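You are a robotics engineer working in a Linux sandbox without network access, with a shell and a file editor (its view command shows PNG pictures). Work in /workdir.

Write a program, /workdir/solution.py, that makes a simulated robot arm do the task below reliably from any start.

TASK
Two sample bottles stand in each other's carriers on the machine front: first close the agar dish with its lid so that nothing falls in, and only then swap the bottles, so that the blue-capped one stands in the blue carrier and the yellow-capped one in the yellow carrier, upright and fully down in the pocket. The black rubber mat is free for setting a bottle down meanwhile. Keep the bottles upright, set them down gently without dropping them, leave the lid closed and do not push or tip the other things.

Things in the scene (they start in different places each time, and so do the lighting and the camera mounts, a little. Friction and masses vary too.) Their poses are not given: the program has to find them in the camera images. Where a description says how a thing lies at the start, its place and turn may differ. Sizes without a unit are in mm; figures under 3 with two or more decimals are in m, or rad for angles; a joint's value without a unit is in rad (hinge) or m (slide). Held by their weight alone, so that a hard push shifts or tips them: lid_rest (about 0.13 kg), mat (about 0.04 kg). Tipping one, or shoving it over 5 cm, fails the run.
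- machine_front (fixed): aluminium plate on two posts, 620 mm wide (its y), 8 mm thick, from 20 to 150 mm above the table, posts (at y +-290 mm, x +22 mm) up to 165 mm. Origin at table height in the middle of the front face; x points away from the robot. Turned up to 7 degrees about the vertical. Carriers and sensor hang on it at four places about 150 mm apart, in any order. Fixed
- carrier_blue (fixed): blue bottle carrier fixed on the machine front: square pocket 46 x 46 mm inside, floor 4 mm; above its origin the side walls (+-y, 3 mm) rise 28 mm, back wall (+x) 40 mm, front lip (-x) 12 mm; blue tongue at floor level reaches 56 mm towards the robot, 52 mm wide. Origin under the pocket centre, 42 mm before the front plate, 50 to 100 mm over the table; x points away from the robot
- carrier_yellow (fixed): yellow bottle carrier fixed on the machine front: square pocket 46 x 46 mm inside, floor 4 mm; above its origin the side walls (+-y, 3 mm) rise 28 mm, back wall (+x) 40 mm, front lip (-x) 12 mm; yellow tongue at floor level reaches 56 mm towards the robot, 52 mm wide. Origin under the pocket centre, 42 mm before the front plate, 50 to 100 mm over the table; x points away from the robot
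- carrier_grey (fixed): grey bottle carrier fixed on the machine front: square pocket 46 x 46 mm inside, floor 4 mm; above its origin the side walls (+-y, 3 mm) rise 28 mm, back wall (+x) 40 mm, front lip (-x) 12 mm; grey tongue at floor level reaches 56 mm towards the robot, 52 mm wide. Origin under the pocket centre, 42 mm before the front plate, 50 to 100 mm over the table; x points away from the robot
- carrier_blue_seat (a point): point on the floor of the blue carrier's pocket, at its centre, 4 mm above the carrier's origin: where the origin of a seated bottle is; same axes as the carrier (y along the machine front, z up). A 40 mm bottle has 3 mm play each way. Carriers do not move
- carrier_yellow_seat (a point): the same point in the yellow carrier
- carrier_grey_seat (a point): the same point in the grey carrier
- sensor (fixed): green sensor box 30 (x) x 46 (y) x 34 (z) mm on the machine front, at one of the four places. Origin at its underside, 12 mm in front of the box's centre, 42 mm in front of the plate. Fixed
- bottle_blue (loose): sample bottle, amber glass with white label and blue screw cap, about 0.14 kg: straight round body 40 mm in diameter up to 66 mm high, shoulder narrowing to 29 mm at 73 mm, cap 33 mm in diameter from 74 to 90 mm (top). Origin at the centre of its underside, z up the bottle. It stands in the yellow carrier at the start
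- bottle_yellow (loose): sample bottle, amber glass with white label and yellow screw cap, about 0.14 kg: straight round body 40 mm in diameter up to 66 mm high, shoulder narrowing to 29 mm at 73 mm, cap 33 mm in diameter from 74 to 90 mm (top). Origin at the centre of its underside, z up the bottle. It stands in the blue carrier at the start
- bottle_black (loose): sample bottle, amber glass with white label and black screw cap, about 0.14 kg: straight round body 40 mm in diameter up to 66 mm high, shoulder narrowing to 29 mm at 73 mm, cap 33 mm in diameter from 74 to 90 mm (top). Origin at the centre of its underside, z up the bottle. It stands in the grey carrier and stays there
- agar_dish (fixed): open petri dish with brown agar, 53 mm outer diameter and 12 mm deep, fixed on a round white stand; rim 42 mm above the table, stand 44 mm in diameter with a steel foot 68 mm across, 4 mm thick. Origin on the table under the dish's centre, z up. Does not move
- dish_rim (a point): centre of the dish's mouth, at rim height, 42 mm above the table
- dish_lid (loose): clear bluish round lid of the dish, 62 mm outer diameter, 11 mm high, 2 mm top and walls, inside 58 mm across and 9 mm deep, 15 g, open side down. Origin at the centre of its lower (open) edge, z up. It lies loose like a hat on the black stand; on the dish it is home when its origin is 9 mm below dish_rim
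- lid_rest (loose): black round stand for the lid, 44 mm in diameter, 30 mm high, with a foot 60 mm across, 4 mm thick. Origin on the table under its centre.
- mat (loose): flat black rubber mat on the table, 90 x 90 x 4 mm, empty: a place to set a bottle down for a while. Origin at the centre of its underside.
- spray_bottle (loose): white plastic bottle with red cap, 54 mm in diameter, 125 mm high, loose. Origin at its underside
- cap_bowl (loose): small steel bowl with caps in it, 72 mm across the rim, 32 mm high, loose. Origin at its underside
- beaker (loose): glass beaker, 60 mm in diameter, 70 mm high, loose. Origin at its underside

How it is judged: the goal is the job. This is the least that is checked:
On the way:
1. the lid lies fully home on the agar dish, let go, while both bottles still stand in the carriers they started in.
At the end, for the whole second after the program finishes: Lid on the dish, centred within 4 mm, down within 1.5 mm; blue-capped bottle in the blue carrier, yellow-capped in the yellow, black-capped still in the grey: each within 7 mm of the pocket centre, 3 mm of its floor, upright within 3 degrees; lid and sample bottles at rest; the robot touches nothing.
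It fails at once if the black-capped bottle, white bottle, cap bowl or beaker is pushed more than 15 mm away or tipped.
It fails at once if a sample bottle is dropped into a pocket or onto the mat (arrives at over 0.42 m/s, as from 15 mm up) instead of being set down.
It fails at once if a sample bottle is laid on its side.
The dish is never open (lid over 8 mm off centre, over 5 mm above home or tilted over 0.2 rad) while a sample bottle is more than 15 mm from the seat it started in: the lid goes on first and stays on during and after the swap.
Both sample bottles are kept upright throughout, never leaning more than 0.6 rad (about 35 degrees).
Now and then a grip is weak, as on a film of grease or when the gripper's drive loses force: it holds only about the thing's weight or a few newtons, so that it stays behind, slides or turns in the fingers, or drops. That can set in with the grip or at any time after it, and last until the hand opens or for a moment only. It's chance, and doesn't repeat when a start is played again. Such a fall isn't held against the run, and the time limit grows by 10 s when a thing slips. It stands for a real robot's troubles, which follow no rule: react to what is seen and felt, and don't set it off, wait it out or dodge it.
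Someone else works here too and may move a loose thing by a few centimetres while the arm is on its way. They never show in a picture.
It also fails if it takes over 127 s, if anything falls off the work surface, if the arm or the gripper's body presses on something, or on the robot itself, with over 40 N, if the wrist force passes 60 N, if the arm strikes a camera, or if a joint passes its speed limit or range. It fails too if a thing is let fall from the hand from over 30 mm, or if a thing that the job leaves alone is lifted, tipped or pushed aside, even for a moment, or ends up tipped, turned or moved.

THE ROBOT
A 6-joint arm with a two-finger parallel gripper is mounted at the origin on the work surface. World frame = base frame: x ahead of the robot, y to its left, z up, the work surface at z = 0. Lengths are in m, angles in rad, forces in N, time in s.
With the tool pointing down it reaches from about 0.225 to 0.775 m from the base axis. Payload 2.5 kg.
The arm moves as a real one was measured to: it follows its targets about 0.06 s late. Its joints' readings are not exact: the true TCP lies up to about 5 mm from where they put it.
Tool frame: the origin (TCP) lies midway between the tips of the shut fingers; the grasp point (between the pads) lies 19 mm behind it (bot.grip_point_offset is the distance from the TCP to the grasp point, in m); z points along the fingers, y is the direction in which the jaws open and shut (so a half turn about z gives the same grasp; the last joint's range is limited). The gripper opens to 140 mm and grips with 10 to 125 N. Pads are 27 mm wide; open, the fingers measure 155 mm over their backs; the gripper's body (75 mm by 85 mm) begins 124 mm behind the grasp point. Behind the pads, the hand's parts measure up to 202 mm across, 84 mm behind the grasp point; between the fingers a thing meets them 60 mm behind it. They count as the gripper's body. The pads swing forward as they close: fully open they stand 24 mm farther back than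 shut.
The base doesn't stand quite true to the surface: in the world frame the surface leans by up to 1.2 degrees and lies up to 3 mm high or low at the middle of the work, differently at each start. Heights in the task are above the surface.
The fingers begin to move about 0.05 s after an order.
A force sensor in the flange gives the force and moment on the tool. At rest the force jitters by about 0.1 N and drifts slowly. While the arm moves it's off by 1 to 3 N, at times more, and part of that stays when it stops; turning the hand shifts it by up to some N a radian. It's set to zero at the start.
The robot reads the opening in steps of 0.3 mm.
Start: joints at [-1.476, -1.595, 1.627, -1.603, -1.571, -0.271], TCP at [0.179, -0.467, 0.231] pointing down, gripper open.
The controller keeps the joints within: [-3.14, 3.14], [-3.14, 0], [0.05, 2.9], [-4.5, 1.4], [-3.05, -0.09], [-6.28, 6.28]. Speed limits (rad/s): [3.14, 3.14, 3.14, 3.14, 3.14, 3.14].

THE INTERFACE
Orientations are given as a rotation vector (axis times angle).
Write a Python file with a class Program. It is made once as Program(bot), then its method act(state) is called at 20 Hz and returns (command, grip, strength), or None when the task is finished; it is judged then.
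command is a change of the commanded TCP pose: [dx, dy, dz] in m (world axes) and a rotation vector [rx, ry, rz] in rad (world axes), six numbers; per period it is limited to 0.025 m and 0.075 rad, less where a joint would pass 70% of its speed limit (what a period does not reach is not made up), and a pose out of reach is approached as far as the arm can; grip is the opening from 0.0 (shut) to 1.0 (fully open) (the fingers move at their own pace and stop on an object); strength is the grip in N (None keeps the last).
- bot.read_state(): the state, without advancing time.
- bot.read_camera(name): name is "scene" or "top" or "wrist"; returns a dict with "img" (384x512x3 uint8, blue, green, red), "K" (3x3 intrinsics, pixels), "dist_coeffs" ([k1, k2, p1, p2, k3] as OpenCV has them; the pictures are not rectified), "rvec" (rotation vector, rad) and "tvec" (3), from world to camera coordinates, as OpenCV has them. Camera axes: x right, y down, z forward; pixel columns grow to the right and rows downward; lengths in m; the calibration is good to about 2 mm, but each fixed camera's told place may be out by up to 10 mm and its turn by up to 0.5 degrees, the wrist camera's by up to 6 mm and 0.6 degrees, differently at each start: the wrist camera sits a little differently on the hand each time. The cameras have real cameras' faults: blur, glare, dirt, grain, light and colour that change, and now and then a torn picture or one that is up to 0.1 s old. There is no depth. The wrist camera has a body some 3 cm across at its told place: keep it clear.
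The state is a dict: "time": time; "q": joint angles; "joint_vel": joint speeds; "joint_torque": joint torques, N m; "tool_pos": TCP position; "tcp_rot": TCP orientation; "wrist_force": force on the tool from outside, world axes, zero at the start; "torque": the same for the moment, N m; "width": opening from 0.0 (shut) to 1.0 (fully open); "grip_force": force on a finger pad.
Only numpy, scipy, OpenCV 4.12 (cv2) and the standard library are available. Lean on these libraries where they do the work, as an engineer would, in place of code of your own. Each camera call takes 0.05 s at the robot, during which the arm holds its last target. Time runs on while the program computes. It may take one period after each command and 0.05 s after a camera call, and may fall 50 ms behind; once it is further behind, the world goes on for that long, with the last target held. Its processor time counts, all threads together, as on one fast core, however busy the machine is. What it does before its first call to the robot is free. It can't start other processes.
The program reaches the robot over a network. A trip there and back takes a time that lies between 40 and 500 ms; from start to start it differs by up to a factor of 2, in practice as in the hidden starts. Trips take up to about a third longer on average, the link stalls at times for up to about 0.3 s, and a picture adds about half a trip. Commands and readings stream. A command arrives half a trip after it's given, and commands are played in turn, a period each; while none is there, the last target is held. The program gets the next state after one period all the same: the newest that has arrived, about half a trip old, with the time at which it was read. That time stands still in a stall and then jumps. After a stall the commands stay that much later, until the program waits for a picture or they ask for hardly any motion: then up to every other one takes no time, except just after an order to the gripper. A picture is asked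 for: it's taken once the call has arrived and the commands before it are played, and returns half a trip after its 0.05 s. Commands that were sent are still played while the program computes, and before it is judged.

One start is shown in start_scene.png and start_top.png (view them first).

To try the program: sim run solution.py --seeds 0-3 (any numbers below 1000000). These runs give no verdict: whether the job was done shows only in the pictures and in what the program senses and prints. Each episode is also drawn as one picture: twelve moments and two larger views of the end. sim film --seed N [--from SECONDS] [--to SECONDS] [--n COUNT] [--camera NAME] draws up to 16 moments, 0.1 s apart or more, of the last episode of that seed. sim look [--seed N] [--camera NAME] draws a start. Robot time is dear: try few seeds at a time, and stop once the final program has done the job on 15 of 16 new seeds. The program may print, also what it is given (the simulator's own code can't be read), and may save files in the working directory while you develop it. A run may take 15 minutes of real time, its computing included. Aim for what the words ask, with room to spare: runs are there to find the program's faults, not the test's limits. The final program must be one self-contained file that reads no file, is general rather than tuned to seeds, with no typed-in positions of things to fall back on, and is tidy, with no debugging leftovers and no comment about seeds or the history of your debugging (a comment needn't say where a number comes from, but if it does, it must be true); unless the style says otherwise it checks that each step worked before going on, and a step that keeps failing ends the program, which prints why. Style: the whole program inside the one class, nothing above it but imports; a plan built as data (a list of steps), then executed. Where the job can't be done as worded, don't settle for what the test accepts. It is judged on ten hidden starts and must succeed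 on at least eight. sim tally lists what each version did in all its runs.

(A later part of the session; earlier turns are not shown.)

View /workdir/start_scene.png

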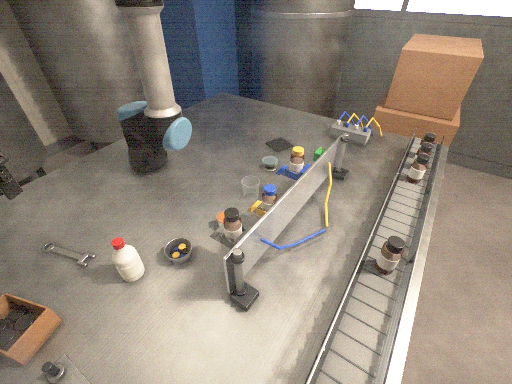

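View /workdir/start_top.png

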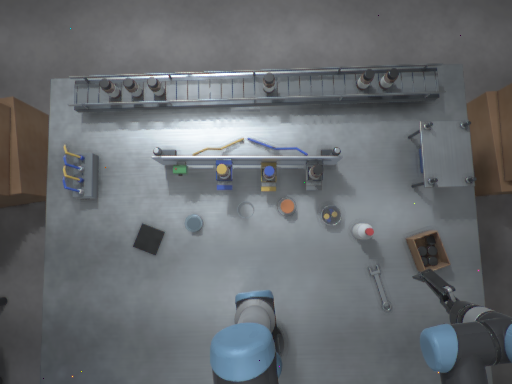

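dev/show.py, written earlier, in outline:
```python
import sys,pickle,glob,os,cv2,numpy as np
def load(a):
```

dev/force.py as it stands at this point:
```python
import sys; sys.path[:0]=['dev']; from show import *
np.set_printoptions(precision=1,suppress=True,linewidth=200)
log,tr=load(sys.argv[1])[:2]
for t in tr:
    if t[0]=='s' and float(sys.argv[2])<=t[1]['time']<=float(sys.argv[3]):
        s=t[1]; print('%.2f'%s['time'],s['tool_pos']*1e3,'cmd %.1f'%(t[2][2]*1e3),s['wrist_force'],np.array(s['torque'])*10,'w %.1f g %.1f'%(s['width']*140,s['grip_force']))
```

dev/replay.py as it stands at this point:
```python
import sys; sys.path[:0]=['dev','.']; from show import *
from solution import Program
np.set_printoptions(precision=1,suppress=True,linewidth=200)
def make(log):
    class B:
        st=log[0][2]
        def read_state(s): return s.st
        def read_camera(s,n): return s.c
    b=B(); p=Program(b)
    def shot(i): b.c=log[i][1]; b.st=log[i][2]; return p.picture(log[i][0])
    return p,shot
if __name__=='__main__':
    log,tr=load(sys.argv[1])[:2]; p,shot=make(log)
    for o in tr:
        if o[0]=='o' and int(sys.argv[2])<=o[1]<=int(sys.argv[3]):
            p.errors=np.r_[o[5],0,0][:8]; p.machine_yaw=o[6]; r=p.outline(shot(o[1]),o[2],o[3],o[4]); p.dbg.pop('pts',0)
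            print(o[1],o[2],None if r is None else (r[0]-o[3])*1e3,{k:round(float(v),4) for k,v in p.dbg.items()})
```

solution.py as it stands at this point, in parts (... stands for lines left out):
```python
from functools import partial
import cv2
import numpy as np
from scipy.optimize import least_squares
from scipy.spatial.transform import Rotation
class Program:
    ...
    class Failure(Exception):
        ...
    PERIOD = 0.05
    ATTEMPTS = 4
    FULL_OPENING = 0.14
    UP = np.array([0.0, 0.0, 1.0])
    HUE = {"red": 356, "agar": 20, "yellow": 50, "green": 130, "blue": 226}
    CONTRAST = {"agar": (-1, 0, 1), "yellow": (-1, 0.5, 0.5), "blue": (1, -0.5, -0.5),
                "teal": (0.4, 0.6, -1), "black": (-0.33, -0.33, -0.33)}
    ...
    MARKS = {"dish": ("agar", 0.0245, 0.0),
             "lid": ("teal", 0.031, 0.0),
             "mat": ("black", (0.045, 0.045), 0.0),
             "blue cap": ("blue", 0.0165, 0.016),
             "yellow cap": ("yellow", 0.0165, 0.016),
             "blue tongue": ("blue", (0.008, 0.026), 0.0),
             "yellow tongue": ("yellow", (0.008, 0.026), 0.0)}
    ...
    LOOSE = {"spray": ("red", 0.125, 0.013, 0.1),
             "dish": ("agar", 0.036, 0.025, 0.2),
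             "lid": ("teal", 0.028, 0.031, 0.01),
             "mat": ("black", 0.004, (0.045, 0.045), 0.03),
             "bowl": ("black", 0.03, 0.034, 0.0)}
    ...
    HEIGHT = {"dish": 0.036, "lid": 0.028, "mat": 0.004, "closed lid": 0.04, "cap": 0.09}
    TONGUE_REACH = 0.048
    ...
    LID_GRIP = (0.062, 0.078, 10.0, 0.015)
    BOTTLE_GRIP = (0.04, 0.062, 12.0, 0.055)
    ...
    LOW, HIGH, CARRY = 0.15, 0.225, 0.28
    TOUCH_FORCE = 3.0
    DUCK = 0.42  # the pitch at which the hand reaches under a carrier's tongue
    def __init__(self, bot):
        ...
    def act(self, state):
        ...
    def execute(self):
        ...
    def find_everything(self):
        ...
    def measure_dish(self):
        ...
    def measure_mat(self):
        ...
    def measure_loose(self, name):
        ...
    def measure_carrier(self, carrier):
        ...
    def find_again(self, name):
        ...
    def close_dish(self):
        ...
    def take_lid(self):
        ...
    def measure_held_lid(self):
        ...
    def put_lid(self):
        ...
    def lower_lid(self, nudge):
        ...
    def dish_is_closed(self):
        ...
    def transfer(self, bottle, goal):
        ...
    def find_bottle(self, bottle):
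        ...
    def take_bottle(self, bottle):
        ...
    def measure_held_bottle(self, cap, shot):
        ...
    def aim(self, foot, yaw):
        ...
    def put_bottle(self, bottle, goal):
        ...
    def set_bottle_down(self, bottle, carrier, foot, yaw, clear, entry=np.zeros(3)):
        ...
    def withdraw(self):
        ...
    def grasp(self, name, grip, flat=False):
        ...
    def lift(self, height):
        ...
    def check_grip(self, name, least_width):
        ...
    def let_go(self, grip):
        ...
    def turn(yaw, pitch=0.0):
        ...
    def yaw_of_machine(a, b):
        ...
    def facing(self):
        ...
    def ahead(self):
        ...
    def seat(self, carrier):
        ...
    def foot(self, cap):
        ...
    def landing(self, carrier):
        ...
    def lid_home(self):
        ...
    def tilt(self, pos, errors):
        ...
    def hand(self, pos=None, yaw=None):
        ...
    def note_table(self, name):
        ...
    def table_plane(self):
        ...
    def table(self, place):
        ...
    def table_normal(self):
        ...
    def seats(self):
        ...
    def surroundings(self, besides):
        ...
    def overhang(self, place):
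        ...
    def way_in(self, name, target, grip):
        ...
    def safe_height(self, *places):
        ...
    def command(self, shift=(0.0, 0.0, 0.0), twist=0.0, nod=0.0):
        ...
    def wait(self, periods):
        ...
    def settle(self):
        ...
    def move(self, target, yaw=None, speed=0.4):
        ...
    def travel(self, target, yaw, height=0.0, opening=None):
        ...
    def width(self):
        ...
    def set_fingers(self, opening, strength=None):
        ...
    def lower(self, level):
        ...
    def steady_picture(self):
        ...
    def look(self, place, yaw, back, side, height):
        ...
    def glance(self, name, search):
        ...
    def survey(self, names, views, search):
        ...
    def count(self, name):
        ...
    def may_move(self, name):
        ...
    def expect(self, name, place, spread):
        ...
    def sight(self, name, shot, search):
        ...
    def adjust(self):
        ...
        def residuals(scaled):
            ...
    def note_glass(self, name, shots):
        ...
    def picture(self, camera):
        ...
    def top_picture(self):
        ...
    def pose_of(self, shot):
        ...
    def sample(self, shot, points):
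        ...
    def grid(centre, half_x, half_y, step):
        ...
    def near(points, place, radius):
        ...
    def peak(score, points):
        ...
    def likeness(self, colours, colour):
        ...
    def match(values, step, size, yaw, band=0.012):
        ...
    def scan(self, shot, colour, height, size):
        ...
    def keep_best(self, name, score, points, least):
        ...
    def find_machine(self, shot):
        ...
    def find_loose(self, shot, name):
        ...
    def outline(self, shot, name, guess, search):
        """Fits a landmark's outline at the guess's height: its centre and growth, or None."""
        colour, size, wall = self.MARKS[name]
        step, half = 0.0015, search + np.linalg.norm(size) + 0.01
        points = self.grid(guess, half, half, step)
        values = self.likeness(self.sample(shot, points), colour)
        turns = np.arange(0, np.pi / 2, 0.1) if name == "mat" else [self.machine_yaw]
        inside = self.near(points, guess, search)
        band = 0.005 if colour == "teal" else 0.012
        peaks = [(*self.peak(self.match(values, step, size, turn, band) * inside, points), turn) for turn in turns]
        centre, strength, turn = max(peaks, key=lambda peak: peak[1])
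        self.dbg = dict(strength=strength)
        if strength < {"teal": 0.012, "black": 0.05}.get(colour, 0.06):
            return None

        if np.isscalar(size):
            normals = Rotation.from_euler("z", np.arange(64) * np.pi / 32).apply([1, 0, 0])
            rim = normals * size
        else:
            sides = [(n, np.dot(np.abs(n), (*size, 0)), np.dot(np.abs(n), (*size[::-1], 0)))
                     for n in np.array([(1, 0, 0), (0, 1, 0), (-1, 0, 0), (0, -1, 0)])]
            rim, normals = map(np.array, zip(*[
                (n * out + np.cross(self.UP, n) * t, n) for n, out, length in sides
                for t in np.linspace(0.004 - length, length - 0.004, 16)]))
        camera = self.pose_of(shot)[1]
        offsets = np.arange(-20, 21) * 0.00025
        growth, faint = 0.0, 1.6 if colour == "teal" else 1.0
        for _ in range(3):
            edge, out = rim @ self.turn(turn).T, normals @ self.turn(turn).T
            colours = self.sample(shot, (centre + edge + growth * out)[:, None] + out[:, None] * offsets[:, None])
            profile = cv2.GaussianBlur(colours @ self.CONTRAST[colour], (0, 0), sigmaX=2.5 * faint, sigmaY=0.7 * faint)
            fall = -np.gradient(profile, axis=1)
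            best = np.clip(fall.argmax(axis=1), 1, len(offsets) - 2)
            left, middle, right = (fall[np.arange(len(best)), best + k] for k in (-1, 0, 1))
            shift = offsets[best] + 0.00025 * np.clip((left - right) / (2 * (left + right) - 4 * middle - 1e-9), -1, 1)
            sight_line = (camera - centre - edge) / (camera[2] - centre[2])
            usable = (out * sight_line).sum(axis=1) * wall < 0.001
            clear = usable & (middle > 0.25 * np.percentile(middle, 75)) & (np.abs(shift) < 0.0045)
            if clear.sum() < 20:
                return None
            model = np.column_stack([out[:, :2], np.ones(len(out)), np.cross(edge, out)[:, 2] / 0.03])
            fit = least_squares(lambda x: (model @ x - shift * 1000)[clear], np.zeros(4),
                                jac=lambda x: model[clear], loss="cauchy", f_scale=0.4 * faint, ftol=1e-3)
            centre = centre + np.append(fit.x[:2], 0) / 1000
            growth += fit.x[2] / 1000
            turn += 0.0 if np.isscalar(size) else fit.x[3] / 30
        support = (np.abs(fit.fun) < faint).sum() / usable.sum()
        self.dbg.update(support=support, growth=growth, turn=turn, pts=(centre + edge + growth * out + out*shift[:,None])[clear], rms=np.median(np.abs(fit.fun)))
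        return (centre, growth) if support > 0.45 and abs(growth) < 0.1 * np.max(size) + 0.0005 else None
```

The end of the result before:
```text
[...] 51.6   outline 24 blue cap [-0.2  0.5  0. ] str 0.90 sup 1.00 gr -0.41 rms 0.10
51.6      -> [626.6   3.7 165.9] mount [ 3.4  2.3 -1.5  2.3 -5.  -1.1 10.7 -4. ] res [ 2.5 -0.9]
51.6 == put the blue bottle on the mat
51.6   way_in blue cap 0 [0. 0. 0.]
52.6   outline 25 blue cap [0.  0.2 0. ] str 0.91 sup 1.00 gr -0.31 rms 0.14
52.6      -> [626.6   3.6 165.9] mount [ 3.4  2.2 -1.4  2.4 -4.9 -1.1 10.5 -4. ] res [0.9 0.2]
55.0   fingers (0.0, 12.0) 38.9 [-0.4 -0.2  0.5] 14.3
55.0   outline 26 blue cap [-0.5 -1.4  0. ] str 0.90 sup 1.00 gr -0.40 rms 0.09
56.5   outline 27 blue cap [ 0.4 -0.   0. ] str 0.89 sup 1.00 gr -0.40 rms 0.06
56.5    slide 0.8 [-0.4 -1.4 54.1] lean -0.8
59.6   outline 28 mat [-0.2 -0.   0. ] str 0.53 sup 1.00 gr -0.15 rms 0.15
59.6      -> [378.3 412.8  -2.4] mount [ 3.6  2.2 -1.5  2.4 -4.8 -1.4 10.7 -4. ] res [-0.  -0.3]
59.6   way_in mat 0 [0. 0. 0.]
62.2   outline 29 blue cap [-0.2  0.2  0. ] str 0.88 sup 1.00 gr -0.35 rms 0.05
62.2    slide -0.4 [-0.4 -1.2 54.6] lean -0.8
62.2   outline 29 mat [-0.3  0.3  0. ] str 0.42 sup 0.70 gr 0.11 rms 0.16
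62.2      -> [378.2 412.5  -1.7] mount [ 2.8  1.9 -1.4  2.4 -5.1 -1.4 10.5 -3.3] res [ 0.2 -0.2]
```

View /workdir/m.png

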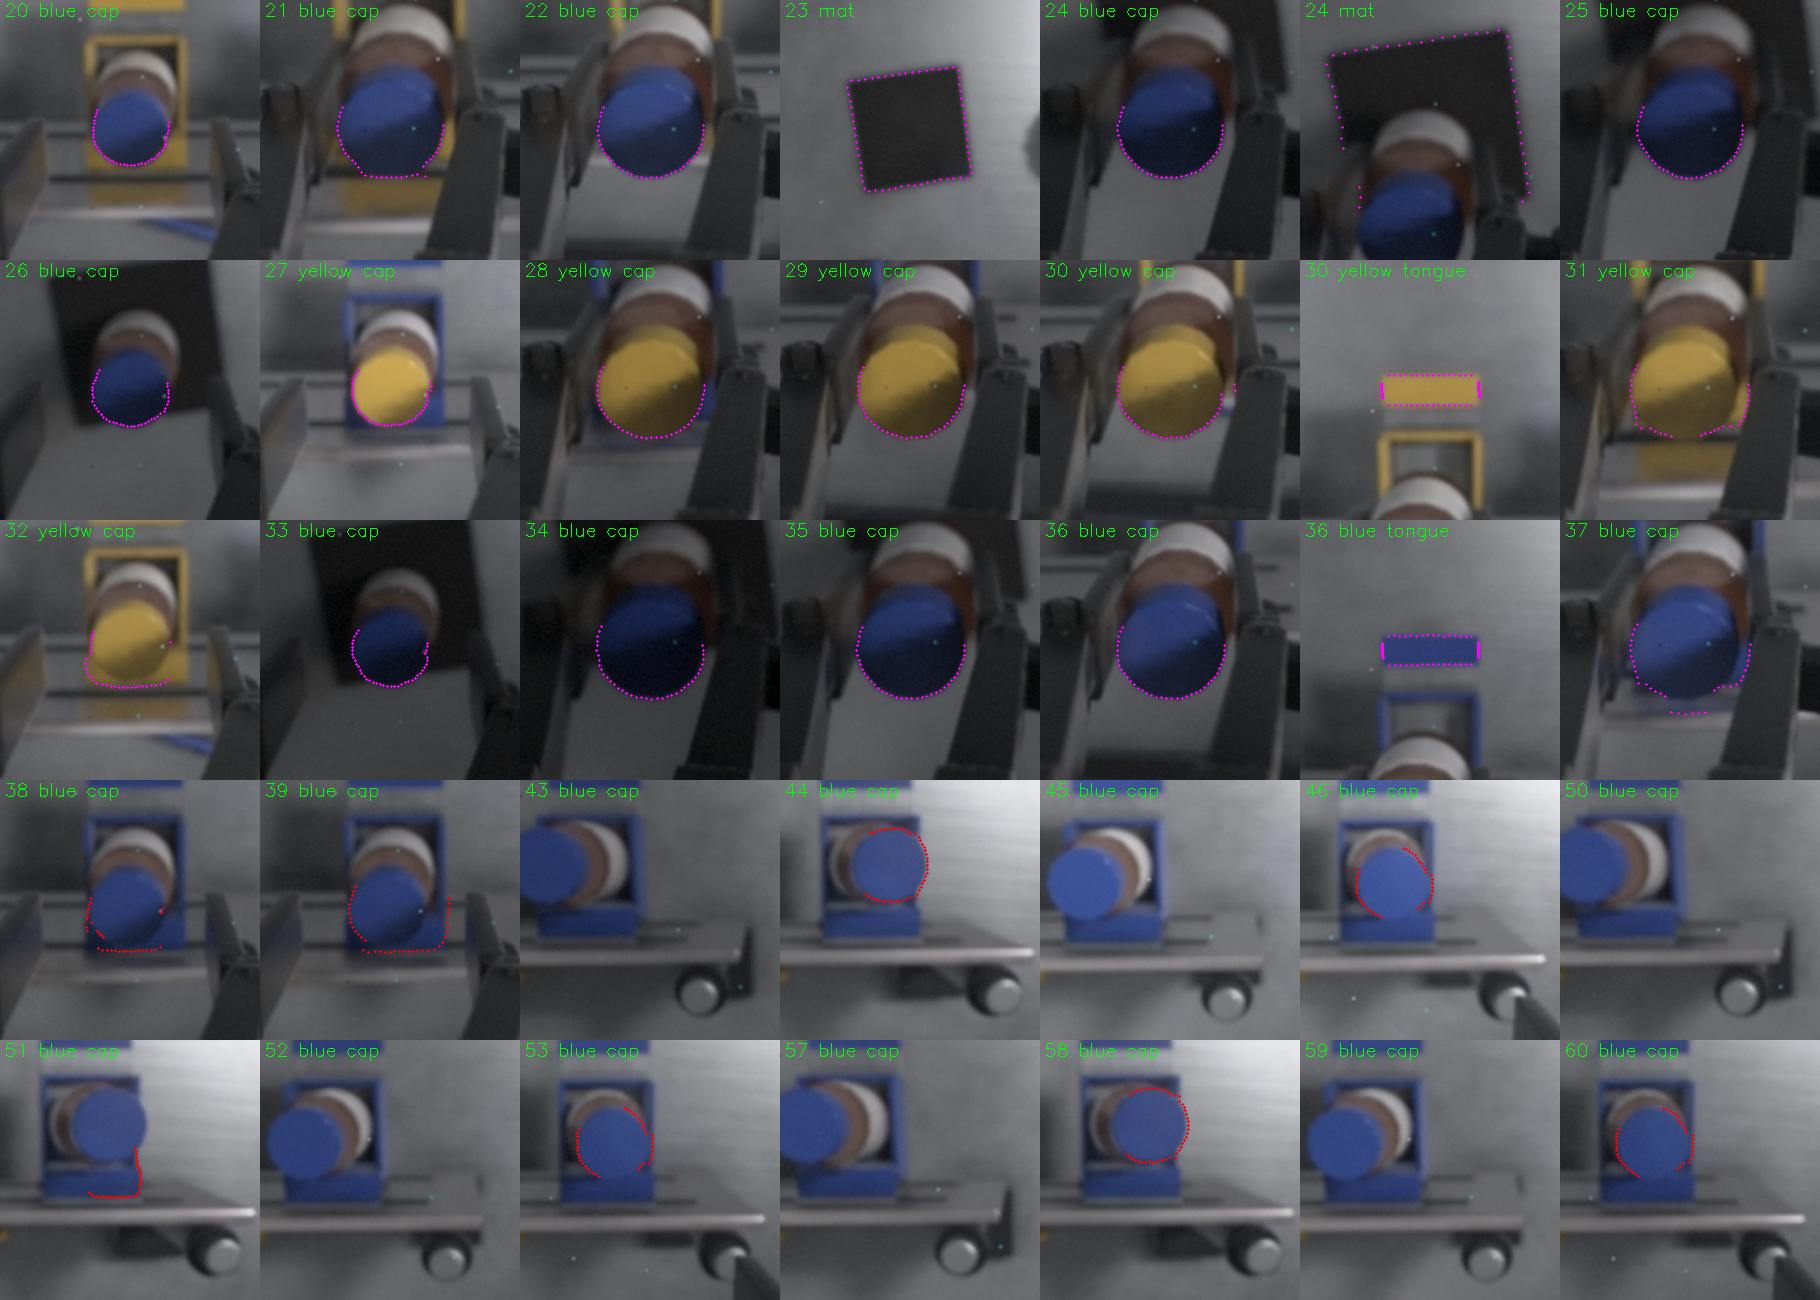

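```bash
cd /workdir; cat > dev/peaks.py <<'E'
import sys; sys.path[:0]=['dev']; from show import *
np.set_printoptions(precision=1,suppress=True,linewidth=200)
for a in sys.argv[1:]:
    log,tr=load(a)[:2]; S=[t[1] for t in tr if t[0]=='s']; F=np.array([np.linalg.norm(s['wrist_force']) for s in S]); out=[]
    while F.max()>12:
        i=F.argmax(); out.append((round(S[i]['time'],1),round(F[i]))); F[max(0,i-15):i+15]=0
    print(a,sorted(out))
E
python3 dev/peaks.py 17404 17403 17406; python3 dev/force.py 17404 46.5 50 | awk 'NR%2'
python3 - <<'E'
s=open('solution.py').read()
a=s.index('        camera = self.pose_of(shot)[1]\n        offsets'); 
s=s[:a]+'''        camera = self.pose_of(shot)[1]
        offsets = np.arange(-20, 21) * 0.00025
        growth, faint = 0.0, 1.6 if colour == "teal" else 1.0
        for _ in range(3):
            edge, out = rim @ self.turn(turn).T, normals @ self.turn(turn).T
            # Where the side wall is in view, the outline is the wall's lower rim.
            sight_line = (camera - centre - edge) / (camera[2] - centre[2] + wall)
            side = np.maximum((out * sight_line).sum(axis=1) * wall, 0)
            start = centre + edge + (growth + side)[:, None] * out
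            colours = self.sample(shot, start[:, None] + out[:, None] * offsets[:, None])
            profile = cv2.GaussianBlur(colours @ self.CONTRAST[colour], (0, 0), sigmaX=2.5 * faint, sigmaY=0.7 * faint)
            fall = -np.gradient(profile, axis=1)
            fall *= np.exp(-(offsets / WIN) ** 2) if wall else 1
            best = np.clip(fall.argmax(axis=1), 1, len(offsets) - 2)
            left, middle, right = (fall[np.arange(len(best)), best + k] for k in (-1, 0, 1))
            shift = offsets[best] + 0.00025 * np.clip((left - right) / (2 * (left + right) - 4 * middle - 1e-9), -1, 1)
            usable = side < self.SIDE
            clear = usable & (middle > 0.25 * np.percentile(middle, 75)) & (np.abs(shift) < 0.0045)
            if clear.sum() < 20:
                return None
            model = np.column_stack([out[:, :2], np.ones(len(out)), np.cross(edge, out)[:, 2] / 0.03])
            fit = least_squares(lambda x: (model @ x - shift * 1000)[clear], np.zeros(4),
                                jac=lambda x: model[clear], loss="cauchy", f_scale=0.4 * faint, ftol=1e-3)
            centre = centre + np.append(fit.x[:2], 0) / 1000
            growth += fit.x[2] / 1000
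            turn += 0.0 if np.isscalar(size) else fit.x[3] / 30
        support = (np.abs(fit.fun) < faint).sum() / usable.sum()
        self.dbg.update(support=support, growth=growth, turn=turn, pts=(start + out*shift[:,None])[clear], rms=np.median(np.abs(fit.fun)))
        return (centre, growth) if support > 0.45 and abs(growth) < 0.1 * np.max(size) + 0.0005 else None
'''
open('dev/exp.py','w').write(s)
E
cat > dev/capexp.py <<'E'
import sys; sys.path[:0]=['dev','.']; import replay,exp; from replay import *
replay.Program=exp.Program
ims=[]
for a in ['14348','17404','17403','17406']:
    log,tr=load(a)[:2]; p,shot=make(log)
    for o in tr:
        if o[0]=='o' and 'cap' in o[2] and o[1]<40+10*(a=='14348'):
            p.errors=o[5]; p.machine_yaw=o[6]; sh=shot(o[1]); row=f'{a} {o[1]} {o[2][0]} '
            for side,win,se in ((.001,1,o[4]),(1,1,o[4]),(1,.005,o[4] if o[4]>.02 else .002)):
                p.SIDE=side; exp.WIN=win; r=p.outline(sh,o[2],o[3],se)
                row+='| %14s s%.2f g%5.2f '%(None if r is None else (r[0]-o[3])[:2]*1e3,p.dbg.get('support',0),p.dbg.get('growth',0)*1e3)
            print(row)
            if a=='17406': ims.append(crop(log,o[:7]+(r,p.dbg,o[9]),260))
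mont(ims,7)
E
python3 dev/capexp.py
```

View /workdir/m.png

```text
17404 [(34.6, 26), (49.5, 25), (65.8, 33), (83.1, 17), (101.8, 16)]
17403 [(33.5, 22), (55.0, 34), (71.6, 19), (88.7, 16)]
17406 [(30.9, 24), (51.5, 35), (67.7, 18), (84.5, 18)]
46.87 [626.7   4.3 110.4] cmd 112.9 [-0.1  1.  -0.8] [-0.2 -0.2  0.3] w 39.5 g 3.7
46.97 [626.7   4.3 110.4] cmd 119.8 [-0.1  1.  -0.5] [-0.1 -0.1  0.4] w 39.5 g 3.7
47.08 [626.7   4.3 110.4] cmd 129.9 [-0.4  0.9 -0.6] [-0.2 -0.1  0.4] w 39.5 g 3.7
47.18 [626.7   4.3 110.4] cmd 141.0 [ 0.   1.  -0.9] [-0.2 -0.2  0.4] w 39.5 g 3.7
47.20 [626.7   4.3 110.4] cmd 151.0 [-0.2  1.  -0.5] [-0.3 -0.1  0.5] w 39.5 g 3.7
47.38 [626.5   4.3 114.8] cmd 157.9 [-1.3 -0.1 -1.7] [-0.8  0.3  0.7] w 39.5 g 3.3
47.48 [626.7   4.3 122.7] cmd 160.4 [-1.4  0.1  0.8] [-0.2  0.3  0.4] w 39.5 g 2.8
47.56 [626.9   4.3 124.8] cmd 160.4 [-0.3  0.6 -0.5] [-0.  -0.4  0.3] w 39.5 g 3.1
47.68 [626.5   4.4 133.4] cmd 160.4 [ 0.1 -0.5 -1.7] [ 0.2  0.2 -0.1] w 39.2 g 3.7
47.78 [626.8   4.3 144.7] cmd 161.9 [0.8 0.3 2.4] [ 1.8 -0.1 -0.1] w 35.3 g 3.4
48.43 [626.7   4.3 160.4] cmd 168.8 [-0.3  0.2 -0.4] [ 0.2 -0.   0.2] w 32.3 g 3.7
48.52 [626.7   4.3 160.4] cmd 170.2 [-0.5  0.2 -0.2] [ 0.3 -0.   0. ] w 32.3 g 3.7
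48.58 [626.7   4.3 160.4] cmd 170.2 [-0.5  0.1  0. ] [0.4 0.  0.1] w 32.3 g 3.7
48.66 [626.7   4.3 160.4] cmd 170.2 [-0.   0.4 -0.1] [0.4 0.  0.1] w 32.3 g 3.7
48.83 [626.7   2.9 164.6] cmd 168.4 [-1.3 -0.4 -0.3] [ 0.4 -0.1  0. ] w 32.1 g 3.7
48.92 [627.3   1.4 168.8] cmd 166.6 [-0.1  0.2 -0.5] [-0.5 -0.4  0.3] w 15.9 g 0.0
49.04 [627.3   0.9 170.3] cmd 165.7 [-0.3  0.2 -0.6] [-0.2 -0.   0. ] w 0.0 g 0.0
49.12 [627.2   0.9 170.2] cmd 165.7 [-0.2  0.1 -0.8] [-0.1  0.   0. ] w 0.0 g 0.0
49.24 [627.3   0.9 169.9] cmd 165.7 [-0.4 -0.2 -0.7] [-0.2 -0.   0.1] w 0.0 g 0.0
49.34 [627.3   0.9 168.1] cmd 168.1 [-1.1 -0.6 10.2] [-2.3  3.8  0. ] w 0.0 g 6.4
49.42 [627.8   0.8 167.8] cmd 168.1 [-4.3 -0.2 21.6] [ 0.4 17.   0. ] w 0.0 g 11.2
49.49 [628.    0.7 167.8] cmd 168.1 [-4.2  0.6 21.5] [ 1.6 13.4  0.1] w 0.0 g 11.1
49.64 [628.    0.8 167.8] cmd 168.1 [-4.1  0.5 20.8] [ 1.3 13.3  0.3] w 0.0 g 10.7
14348 9 y |  [  4.5 -19.1] s1.00 g 0.58 |  [  6.  -20.9] s0.69 g-1.25 |  [  6.  -20.8] s0.75 g-1.17 
14348 10 y |      [0.  3.9] s1.00 g 0.06 |      [1.6 4.6] s0.69 g-1.16 |      [1.4 4.5] s0.80 g-1.03 
14348 11 b |  [  7.5 -10. ] s1.00 g-1.04 |  [  8.4 -10.9] s0.80 g-1.83 |  [  8.1 -10.8] s0.94 g-1.62 
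14348 12 b |    [-0.  -5.9] s1.00 g-1.30 |    [ 1.  -5.4] s0.94 g-2.09 |    [ 0.9 -5.4] s1.00 g-2.00 
14348 20 b |    [ 0.6 -0.5] s1.00 g-0.73 |    [ 1.2 -0.8] s0.88 g-1.16 |    [ 1.3 -0.8] s1.00 g-1.23 
14348 21 b |    [-0.3 -1.5] s1.00 g-0.66 |    [-0.2 -1.5] s0.91 g-0.71 |    [-0.2 -1.5] s0.95 g-0.73 
14348 22 b |    [-0.1  0.1] s1.00 g-0.75 |    [-0.   0.1] s0.91 g-0.80 |    [-0.   0.1] s0.94 g-0.81 
14348 24 b |    [ 0.2 -0.5] s1.00 g-0.74 |    [ 0.2 -0.4] s0.83 g-0.70 |    [ 0.2 -0.4] s0.95 g-0.75 
14348 25 b |      [1.1 0.6] s1.00 g-0.73 |      [1.2 0.3] s0.89 g-0.92 |      [1.2 0.3] s0.95 g-0.93 
14348 26 b |    [-1.4 -0.3] s0.98 g-0.34 |    [-1.1 -1.6] s0.81 g-1.39 |    [-1.3 -1.6] s1.00 g-1.26 
14348 27 y |    [ 0.5 -0.2] s1.00 g-0.64 |    [ 2.  -0.9] s0.83 g-1.91 |    [ 2.  -0.9] s0.88 g-1.87 
14348 28 y |    [ 0.8 -0.2] s0.82 g-0.99 |           None s0.61 g-3.38 |    [ 1.2 -0.3] s0.69 g-1.33 
14348 29 y |           None s0.80 g-4.20 |           None s0.80 g-4.70 |           None s0.84 g-4.67 
14348 29 y |           None s0.78 g-3.09 |           None s0.73 g-3.57 |           None s0.77 g-2.81 
14348 30 y |    [ 0.5 -0.5] s0.80 g-1.02 |           None s0.77 g-3.60 |           None s0.84 g-3.41 
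14348 31 y |    [-0.4  0.5] s1.00 g-0.59 |    [ 1.3 -0.1] s0.81 g-1.91 |    [ 1.3 -0.2] s0.89 g-1.86 
14348 32 y |    [ 0.3 -0.1] s1.00 g-0.46 |    [ 1.9 -0.7] s0.83 g-1.73 |    [ 1.8 -0.7] s0.89 g-1.66 
14348 33 y |    [ 0.7 -0.4] s0.82 g-0.69 |           None s0.64 g-3.35 |    [ 0.8 -0.4] s0.72 g-0.81 
14348 34 y |    [-2.4  1.2] s0.82 g-1.47 |           None s0.69 g-4.13 |           None s0.73 g-3.96 
14348 35 y |    [ 0.4 -0.4] s0.82 g-0.76 |           None s0.69 g-3.32 |           None s0.70 g-2.37 
14348 36 y |    [-0.2  0.6] s1.00 g-0.51 |      [1.5 0. ] s0.80 g-1.87 |      [1.5 0. ] s0.89 g-1.82 
14348 37 y |    [ 0.2 -0. ] s1.00 g-0.52 |    [ 1.8 -0.6] s0.83 g-1.77 |    [ 1.8 -0.7] s0.89 g-1.71 
14348 38 y |    [ 0.8 -0.4] s0.82 g-0.90 |           None s0.64 g-3.26 |    [ 1.  -0.5] s0.73 g-1.01 
14348 39 y |    [-0.   0.4] s0.80 g-1.23 |           None s0.66 g-3.53 |    [-0.3  0.4] s0.72 g-1.07 
14348 40 y |    [-0.7 -0.3] s0.97 g-0.64 |    [-0.5 -0.3] s0.80 g-0.78 |    [-0.4 -0.3] s0.84 g-0.80 
14348 41 y |    [ 0.7 -0.1] s0.90 g-0.49 |    [ 0.6 -0.1] s0.78 g-0.40 |    [ 0.6 -0.1] s0.81 g-0.43 
14348 42 y |    [-0.4  0.5] s1.00 g-0.54 |    [ 0.9 -0.4] s0.83 g-1.67 |    [ 0.9 -0.2] s0.94 g-1.59 
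14348 43 b |    [ 0.  -0.2] s1.00 g-0.39 |    [ 0.3 -1.3] s0.89 g-1.27 |    [ 0.3 -1.2] s0.98 g-1.12 
14348 44 b |    [-0.1 -1.6] s1.00 g-0.57 |    [-0.1 -1.8] s0.88 g-0.68 |    [-0.1 -1.8] s0.92 g-0.70 
14348 45 b |    [-0.3 -0.2] s1.00 g-0.72 |    [-0.3 -0.2] s0.83 g-0.74 |    [-0.3 -0.3] s0.91 g-0.76 
14348 46 b |      [0.2 0.3] s0.88 g-0.62 |      [0.2 0.3] s0.81 g-0.66 |      [0.2 0.3] s0.88 g-0.66 
14348 47 b |      [0.3 0.2] s0.78 g-0.32 |      [0.5 0.2] s0.72 g-0.50 |      [0.5 0.1] s0.80 g-0.52 
14348 48 b |    [-0.3  0.3] s0.78 g-0.39 |      [0.8 0.2] s0.66 g-1.06 |      [0.2 0.3] s0.97 g-0.73 
17404 9 y |    [15.5 -4.5] s1.00 g 0.23 |    [16.3 -4.9] s0.89 g-0.34 |    [16.2 -5. ] s0.92 g-0.33 
17404 10 y |    [ 0.5 -2.5] s1.00 g-0.81 |    [ 1.2 -2. ] s0.84 g-1.36 |    [ 1.1 -2. ] s0.94 g-1.32 
17404 11 b |    [11.6 -5.9] s1.00 g-0.63 |    [12.1 -5.6] s0.92 g-1.02 |    [12.  -5.6] s1.00 g-0.99 
17404 12 b |      [0.5 2.4] s1.00 g-0.84 |      [0.9 2.1] s0.94 g-1.21 |      [0.9 2.1] s1.00 g-1.20 
17404 20 b |      [0.2 0. ] s1.00 g-0.57 |    [ 0.6 -0. ] s1.00 g-0.83 |    [ 0.6 -0. ] s1.00 g-0.81 
17404 21 b |    [-0.4  0.8] s1.00 g-0.50 |    [-0.3  0.8] s0.97 g-0.59 |    [-0.3  0.8] s1.00 g-0.60 
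17404 22 b |           None s0.00 g 0.00 |           None s0.27 g 0.66 |           None s0.00 g 0.00 
17404 22 b |           None s0.35 g-4.08 |           None s0.42 g-1.15 |           None s0.33 g 2.23 
17404 22 b |           None s1.00 g-2.19 |           None s0.97 g-2.40 |           None s0.44 g 0.58 
17404 24 b |    [ 0.4 -0.5] s1.00 g-0.55 |    [ 0.7 -0.5] s0.94 g-0.73 |    [ 0.7 -0.5] s0.95 g-0.72 
17404 25 b |    [ 0.2 -0.2] s1.00 g-0.48 |    [ 0.7 -0.3] s1.00 g-0.85 |    [ 0.7 -0.3] s1.00 g-0.84 
17404 26 b |      [0.6 1.4] s1.00 g-0.53 |      [0.8 1.4] s0.97 g-0.67 |      [0.8 1.4] s1.00 g-0.68 
17404 27 b |    [-0.2 -0. ] s1.00 g-0.51 |    [ 0.  -0.1] s0.94 g-0.73 |    [ 0.1 -0.1] s1.00 g-0.74 
17404 29 b |    [ 0.4 -0.2] s1.00 g-0.47 |    [ 0.6 -0.2] s0.92 g-0.62 |    [ 0.6 -0.2] s0.95 g-0.64 
17404 30 b |      [0.1 0. ] s1.00 g-0.34 |    [ 0.5 -0. ] s0.92 g-0.65 |    [ 0.5 -0.1] s0.97 g-0.66 
17404 31 b |    [-1.7  0.1] s0.95 g-0.16 |    [-1.  -0.1] s1.00 g-0.76 |    [-1.  -0.1] s1.00 g-0.73 
17404 32 y |    [ 0.1 -0.1] s1.00 g-0.15 |    [ 0.7 -0.3] s0.98 g-0.59 |    [ 0.7 -0.3] s1.00 g-0.58 
17404 33 y |      [0.5 1.3] s1.00 g-0.45 |      [0.8 1.2] s0.91 g-0.67 |      [0.8 1.2] s0.92 g-0.69 
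17404 34 y |    [-0.1 -0.1] s1.00 g-0.57 |    [ 0.1 -0.1] s0.89 g-0.76 |    [ 0.1 -0.1] s0.94 g-0.77 
17404 35 y |    [ 0.2 -0. ] s1.00 g-0.63 |    [ 0.3 -0. ] s0.91 g-0.72 |    [ 0.3 -0. ] s0.95 g-0.73 
17404 36 y |    [-0.1  0.1] s0.85 g-0.49 |    [ 0.2 -0.1] s0.77 g-0.79 |    [ 0.3 -0.1] s0.89 g-0.83 
17404 37 y |    [ 1.7 -0.4] s0.70 g-0.48 |    [ 1.4 -0.2] s0.78 g-0.39 |    [ 1.2 -0.2] s0.86 g-0.38 
17404 38 b |      [0.3 0. ] s1.00 g-0.26 |    [ 1.  -0.1] s1.00 g-0.79 |    [ 0.9 -0.1] s1.00 g-0.77 
17404 39 b |      [0.9 0.9] s1.00 g-0.47 |      [1.3 0.8] s0.92 g-0.75 |      [1.3 0.8] s0.95 g-0.76 
17403 9 y |  [  2.4 -11.9] s1.00 g 0.40 |  [  3.2 -12.7] s0.78 g-0.29 |  [  3.1 -12.7] s0.84 g-0.31 
17403 10 y |    [-0.2  2.8] s1.00 g 0.15 |      [1.7 3.8] s0.72 g-1.29 |      [1.5 3.7] s0.81 g-1.13 
17403 11 b |  [  0.3 -14. ] s1.00 g-0.82 |  [  0.6 -13.8] s1.00 g-1.00 |  [  0.5 -13.8] s1.00 g-0.99 
17403 12 b |      [0.3 0.7] s1.00 g-0.57 |      [0.5 0.4] s0.98 g-0.84 |      [0.5 0.4] s1.00 g-0.83 
17403 20 b |    [ 0.6 -0.1] s1.00 g-0.56 |    [ 0.7 -0.2] s1.00 g-0.67 |    [ 0.7 -0.2] s1.00 g-0.65 
17403 21 b |    [ 0.1 -0.5] s1.00 g-0.52 |    [ 0.5 -0.6] s0.97 g-0.82 |    [ 0.5 -0.6] s0.98 g-0.81 
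17403 22 b |    [ 0.2 -0. ] s1.00 g-0.65 |    [ 0.4 -0.1] s1.00 g-0.84 |    [ 0.4 -0.1] s1.00 g-0.84 
17403 24 b |    [-0.2  0. ] s1.00 g-0.79 |    [-0.  -0.1] s0.91 g-0.96 |    [-0.  -0.1] s0.94 g-0.97 
17403 25 b |    [ 0.5 -0.2] s1.00 g-0.80 |    [ 0.6 -0.3] s0.92 g-0.90 |    [ 0.6 -0.3] s0.94 g-0.90 
17403 26 b |    [-1.6  0.3] s1.00 g-0.11 |    [-0.9 -0.5] s0.89 g-0.76 |    [-1.  -0.6] s0.97 g-0.77 
17403 27 y |    [ 0.7 -0.2] s0.98 g-0.44 |    [ 1.2 -0.4] s0.72 g-0.79 |    [ 1.1 -0.4] s0.73 g-0.72 
17403 28 y |    [ 0.5 -0.3] s1.00 g-0.63 |    [ 0.6 -0.4] s0.69 g-0.68 |    [ 0.5 -0.3] s0.69 g-0.67 
17403 29 y |    [-0.1 -0.1] s1.00 g-0.69 |    [-0.  -0.1] s0.92 g-0.77 |    [-0.  -0.1] s0.92 g-0.78 
17403 30 y |    [-0.3  0.2] s0.92 g-0.51 |      [0.1 0.1] s0.86 g-0.82 |      [0.1 0.1] s0.88 g-0.81 
17403 31 y |    [ 1.6 -0.3] s0.79 g-0.00 |    [ 1.9 -0.6] s0.80 g-0.36 |    [ 1.9 -0.6] s0.83 g-0.37 
17403 32 y |    [-0.  -0.5] s0.85 g-0.50 |    [ 0.2 -0.4] s0.84 g-0.73 |    [ 0.2 -0.5] s0.92 g-0.72 
17403 33 b |    [ 0.2 -0.7] s1.00 g-0.19 |    [ 0.9 -0.9] s0.88 g-0.75 |    [ 0.8 -1. ] s0.98 g-0.73 
17403 34 b |    [ 0.5 -1.2] s1.00 g-0.66 |    [ 0.7 -1.3] s0.94 g-0.84 |    [ 0.6 -1.3] s0.94 g-0.84 
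17403 35 b |    [-0.  -0.3] s1.00 g-0.72 |    [ 0.1 -0.3] s0.91 g-0.81 |    [ 0.1 -0.4] s0.94 g-0.82 
17403 36 b |    [-0.   0.1] s1.00 g-0.53 |      [0.3 0.1] s0.95 g-0.74 |      [0.3 0.1] s0.95 g-0.74 
17403 37 b |    [ 0.4 -0.1] s0.85 g-0.78 |    [ 0.4 -0.1] s0.91 g-0.83 |    [ 0.4 -0.1] s0.91 g-0.83 
17403 38 b |    [-1.   0.2] s0.83 g-0.14 |    [-0.1  0.4] s0.81 g-0.77 |    [-0.1  0.4] s0.94 g-0.74 
17406 9 y |  [ -4.6 -15.1] s1.00 g 0.78 |  [ -3.9 -15.6] s0.88 g 0.18 |  [ -3.9 -15.6] s0.95 g 0.18 
17406 10 y |      [0.3 4.7] s1.00 g 0.34 |      [0.8 5.2] s0.70 g-0.09 |      [1.  5.5] s0.75 g-0.41 
17406 11 b |    [-6.7 -9.2] s1.00 g-0.38 |    [-5.8 -8.2] s0.78 g-1.30 |    [-5.8 -8.2] s0.97 g-1.30 
17406 12 b |    [ 0.6 -0.8] s1.00 g-0.34 |      [ 1. -1.] s0.92 g-0.65 |    [ 1.1 -1. ] s0.98 g-0.65 
17406 20 b |    [ 0.3 -0.2] s1.00 g-0.66 |    [ 0.7 -0.3] s0.91 g-0.89 |    [ 0.7 -0.3] s0.92 g-0.89 
17406 21 b |      [1.7 0.5] s0.92 g-0.68 |      [1.7 0.5] s0.80 g-0.71 |      [1.8 0.5] s0.95 g-0.73 
17406 22 b |    [-0.4  0. ] s1.00 g-0.63 |    [-0.2 -0. ] s0.88 g-0.77 |    [-0.1 -0. ] s0.94 g-0.79 
17406 24 b |    [-1.1  0. ] s1.00 g-0.89 |      [-1. -0.] s0.89 g-0.97 |      [-1. -0.] s0.94 g-0.98 
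17406 25 b |    [-0.  -0.3] s1.00 g-0.56 |    [ 0.3 -0.3] s0.89 g-0.75 |    [ 0.3 -0.3] s0.95 g-0.77 
17406 26 b |    [-2.3  0.3] s0.98 g-0.36 |    [-1.7  0. ] s0.77 g-0.74 |    [-1.7  0.1] s0.94 g-0.78 
17406 27 y |    [ 0.2 -0.4] s0.98 g-0.44 |    [ 0.8 -0.6] s0.81 g-0.78 |    [ 0.8 -0.5] s0.88 g-0.78 
17406 28 y |      [0.7 0.1] s1.00 g-0.59 |      [1.  0.1] s0.77 g-0.77 |      [1.  0.1] s0.80 g-0.78 
17406 29 y |    [-0.2 -0.1] s1.00 g-0.79 |    [ 0.  -0.1] s0.77 g-0.91 |    [ 0.  -0.1] s0.81 g-0.94 
17406 30 y |    [-0.2  0.2] s0.95 g-0.73 |      [0.1 0.2] s0.70 g-0.89 |      [0.1 0.2] s0.75 g-0.92 
17406 31 y |    [-1.3  1.9] s0.56 g 1.12 |    [-0.1  0. ] s0.50 g-0.84 |    [-0.1  0. ] s0.55 g-0.88 
17406 32 y |           None s0.40 g-0.36 |    [ 3.4 -1.1] s0.48 g-0.15 |    [ 3.3 -1.1] s0.58 g-0.05 
17406 33 b |    [ 0.7 -0.1] s1.00 g-0.81 |    [ 1.1 -0.1] s0.95 g-1.11 |    [ 1.1 -0.1] s1.00 g-1.10 
17406 34 b |      [1.1 0.2] s0.97 g-0.61 |      [1.3 0.1] s0.81 g-0.77 |      [1.3 0.1] s0.89 g-0.79 
17406 35 b |    [-0.1 -0. ] s1.00 g-0.79 |    [-0.  -0.1] s0.89 g-0.86 |      [-0. -0.] s0.94 g-0.88 
17406 36 b |      [0.2 0. ] s1.00 g-0.70 |      [0.3 0. ] s0.84 g-0.76 |      [0.3 0. ] s0.89 g-0.78 
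17406 37 b |    [-0.1  1.9] s0.67 g 1.14 |    [ 0.6 -0. ] s0.50 g-0.71 |    [ 0.6 -0.1] s0.56 g-0.77 
17406 38 b |           None s0.44 g-0.76 |    [ 2.  -1.1] s0.59 g 0.16 |    [ 0.5 -1.4] s0.67 g-0.81 
17406 39 b |      [0.4 1.3] s0.55 g 1.72 |    [ 2.1 -0.5] s0.58 g 0.17 |    [ 1.8 -0.6] s0.66 g 0.09
```

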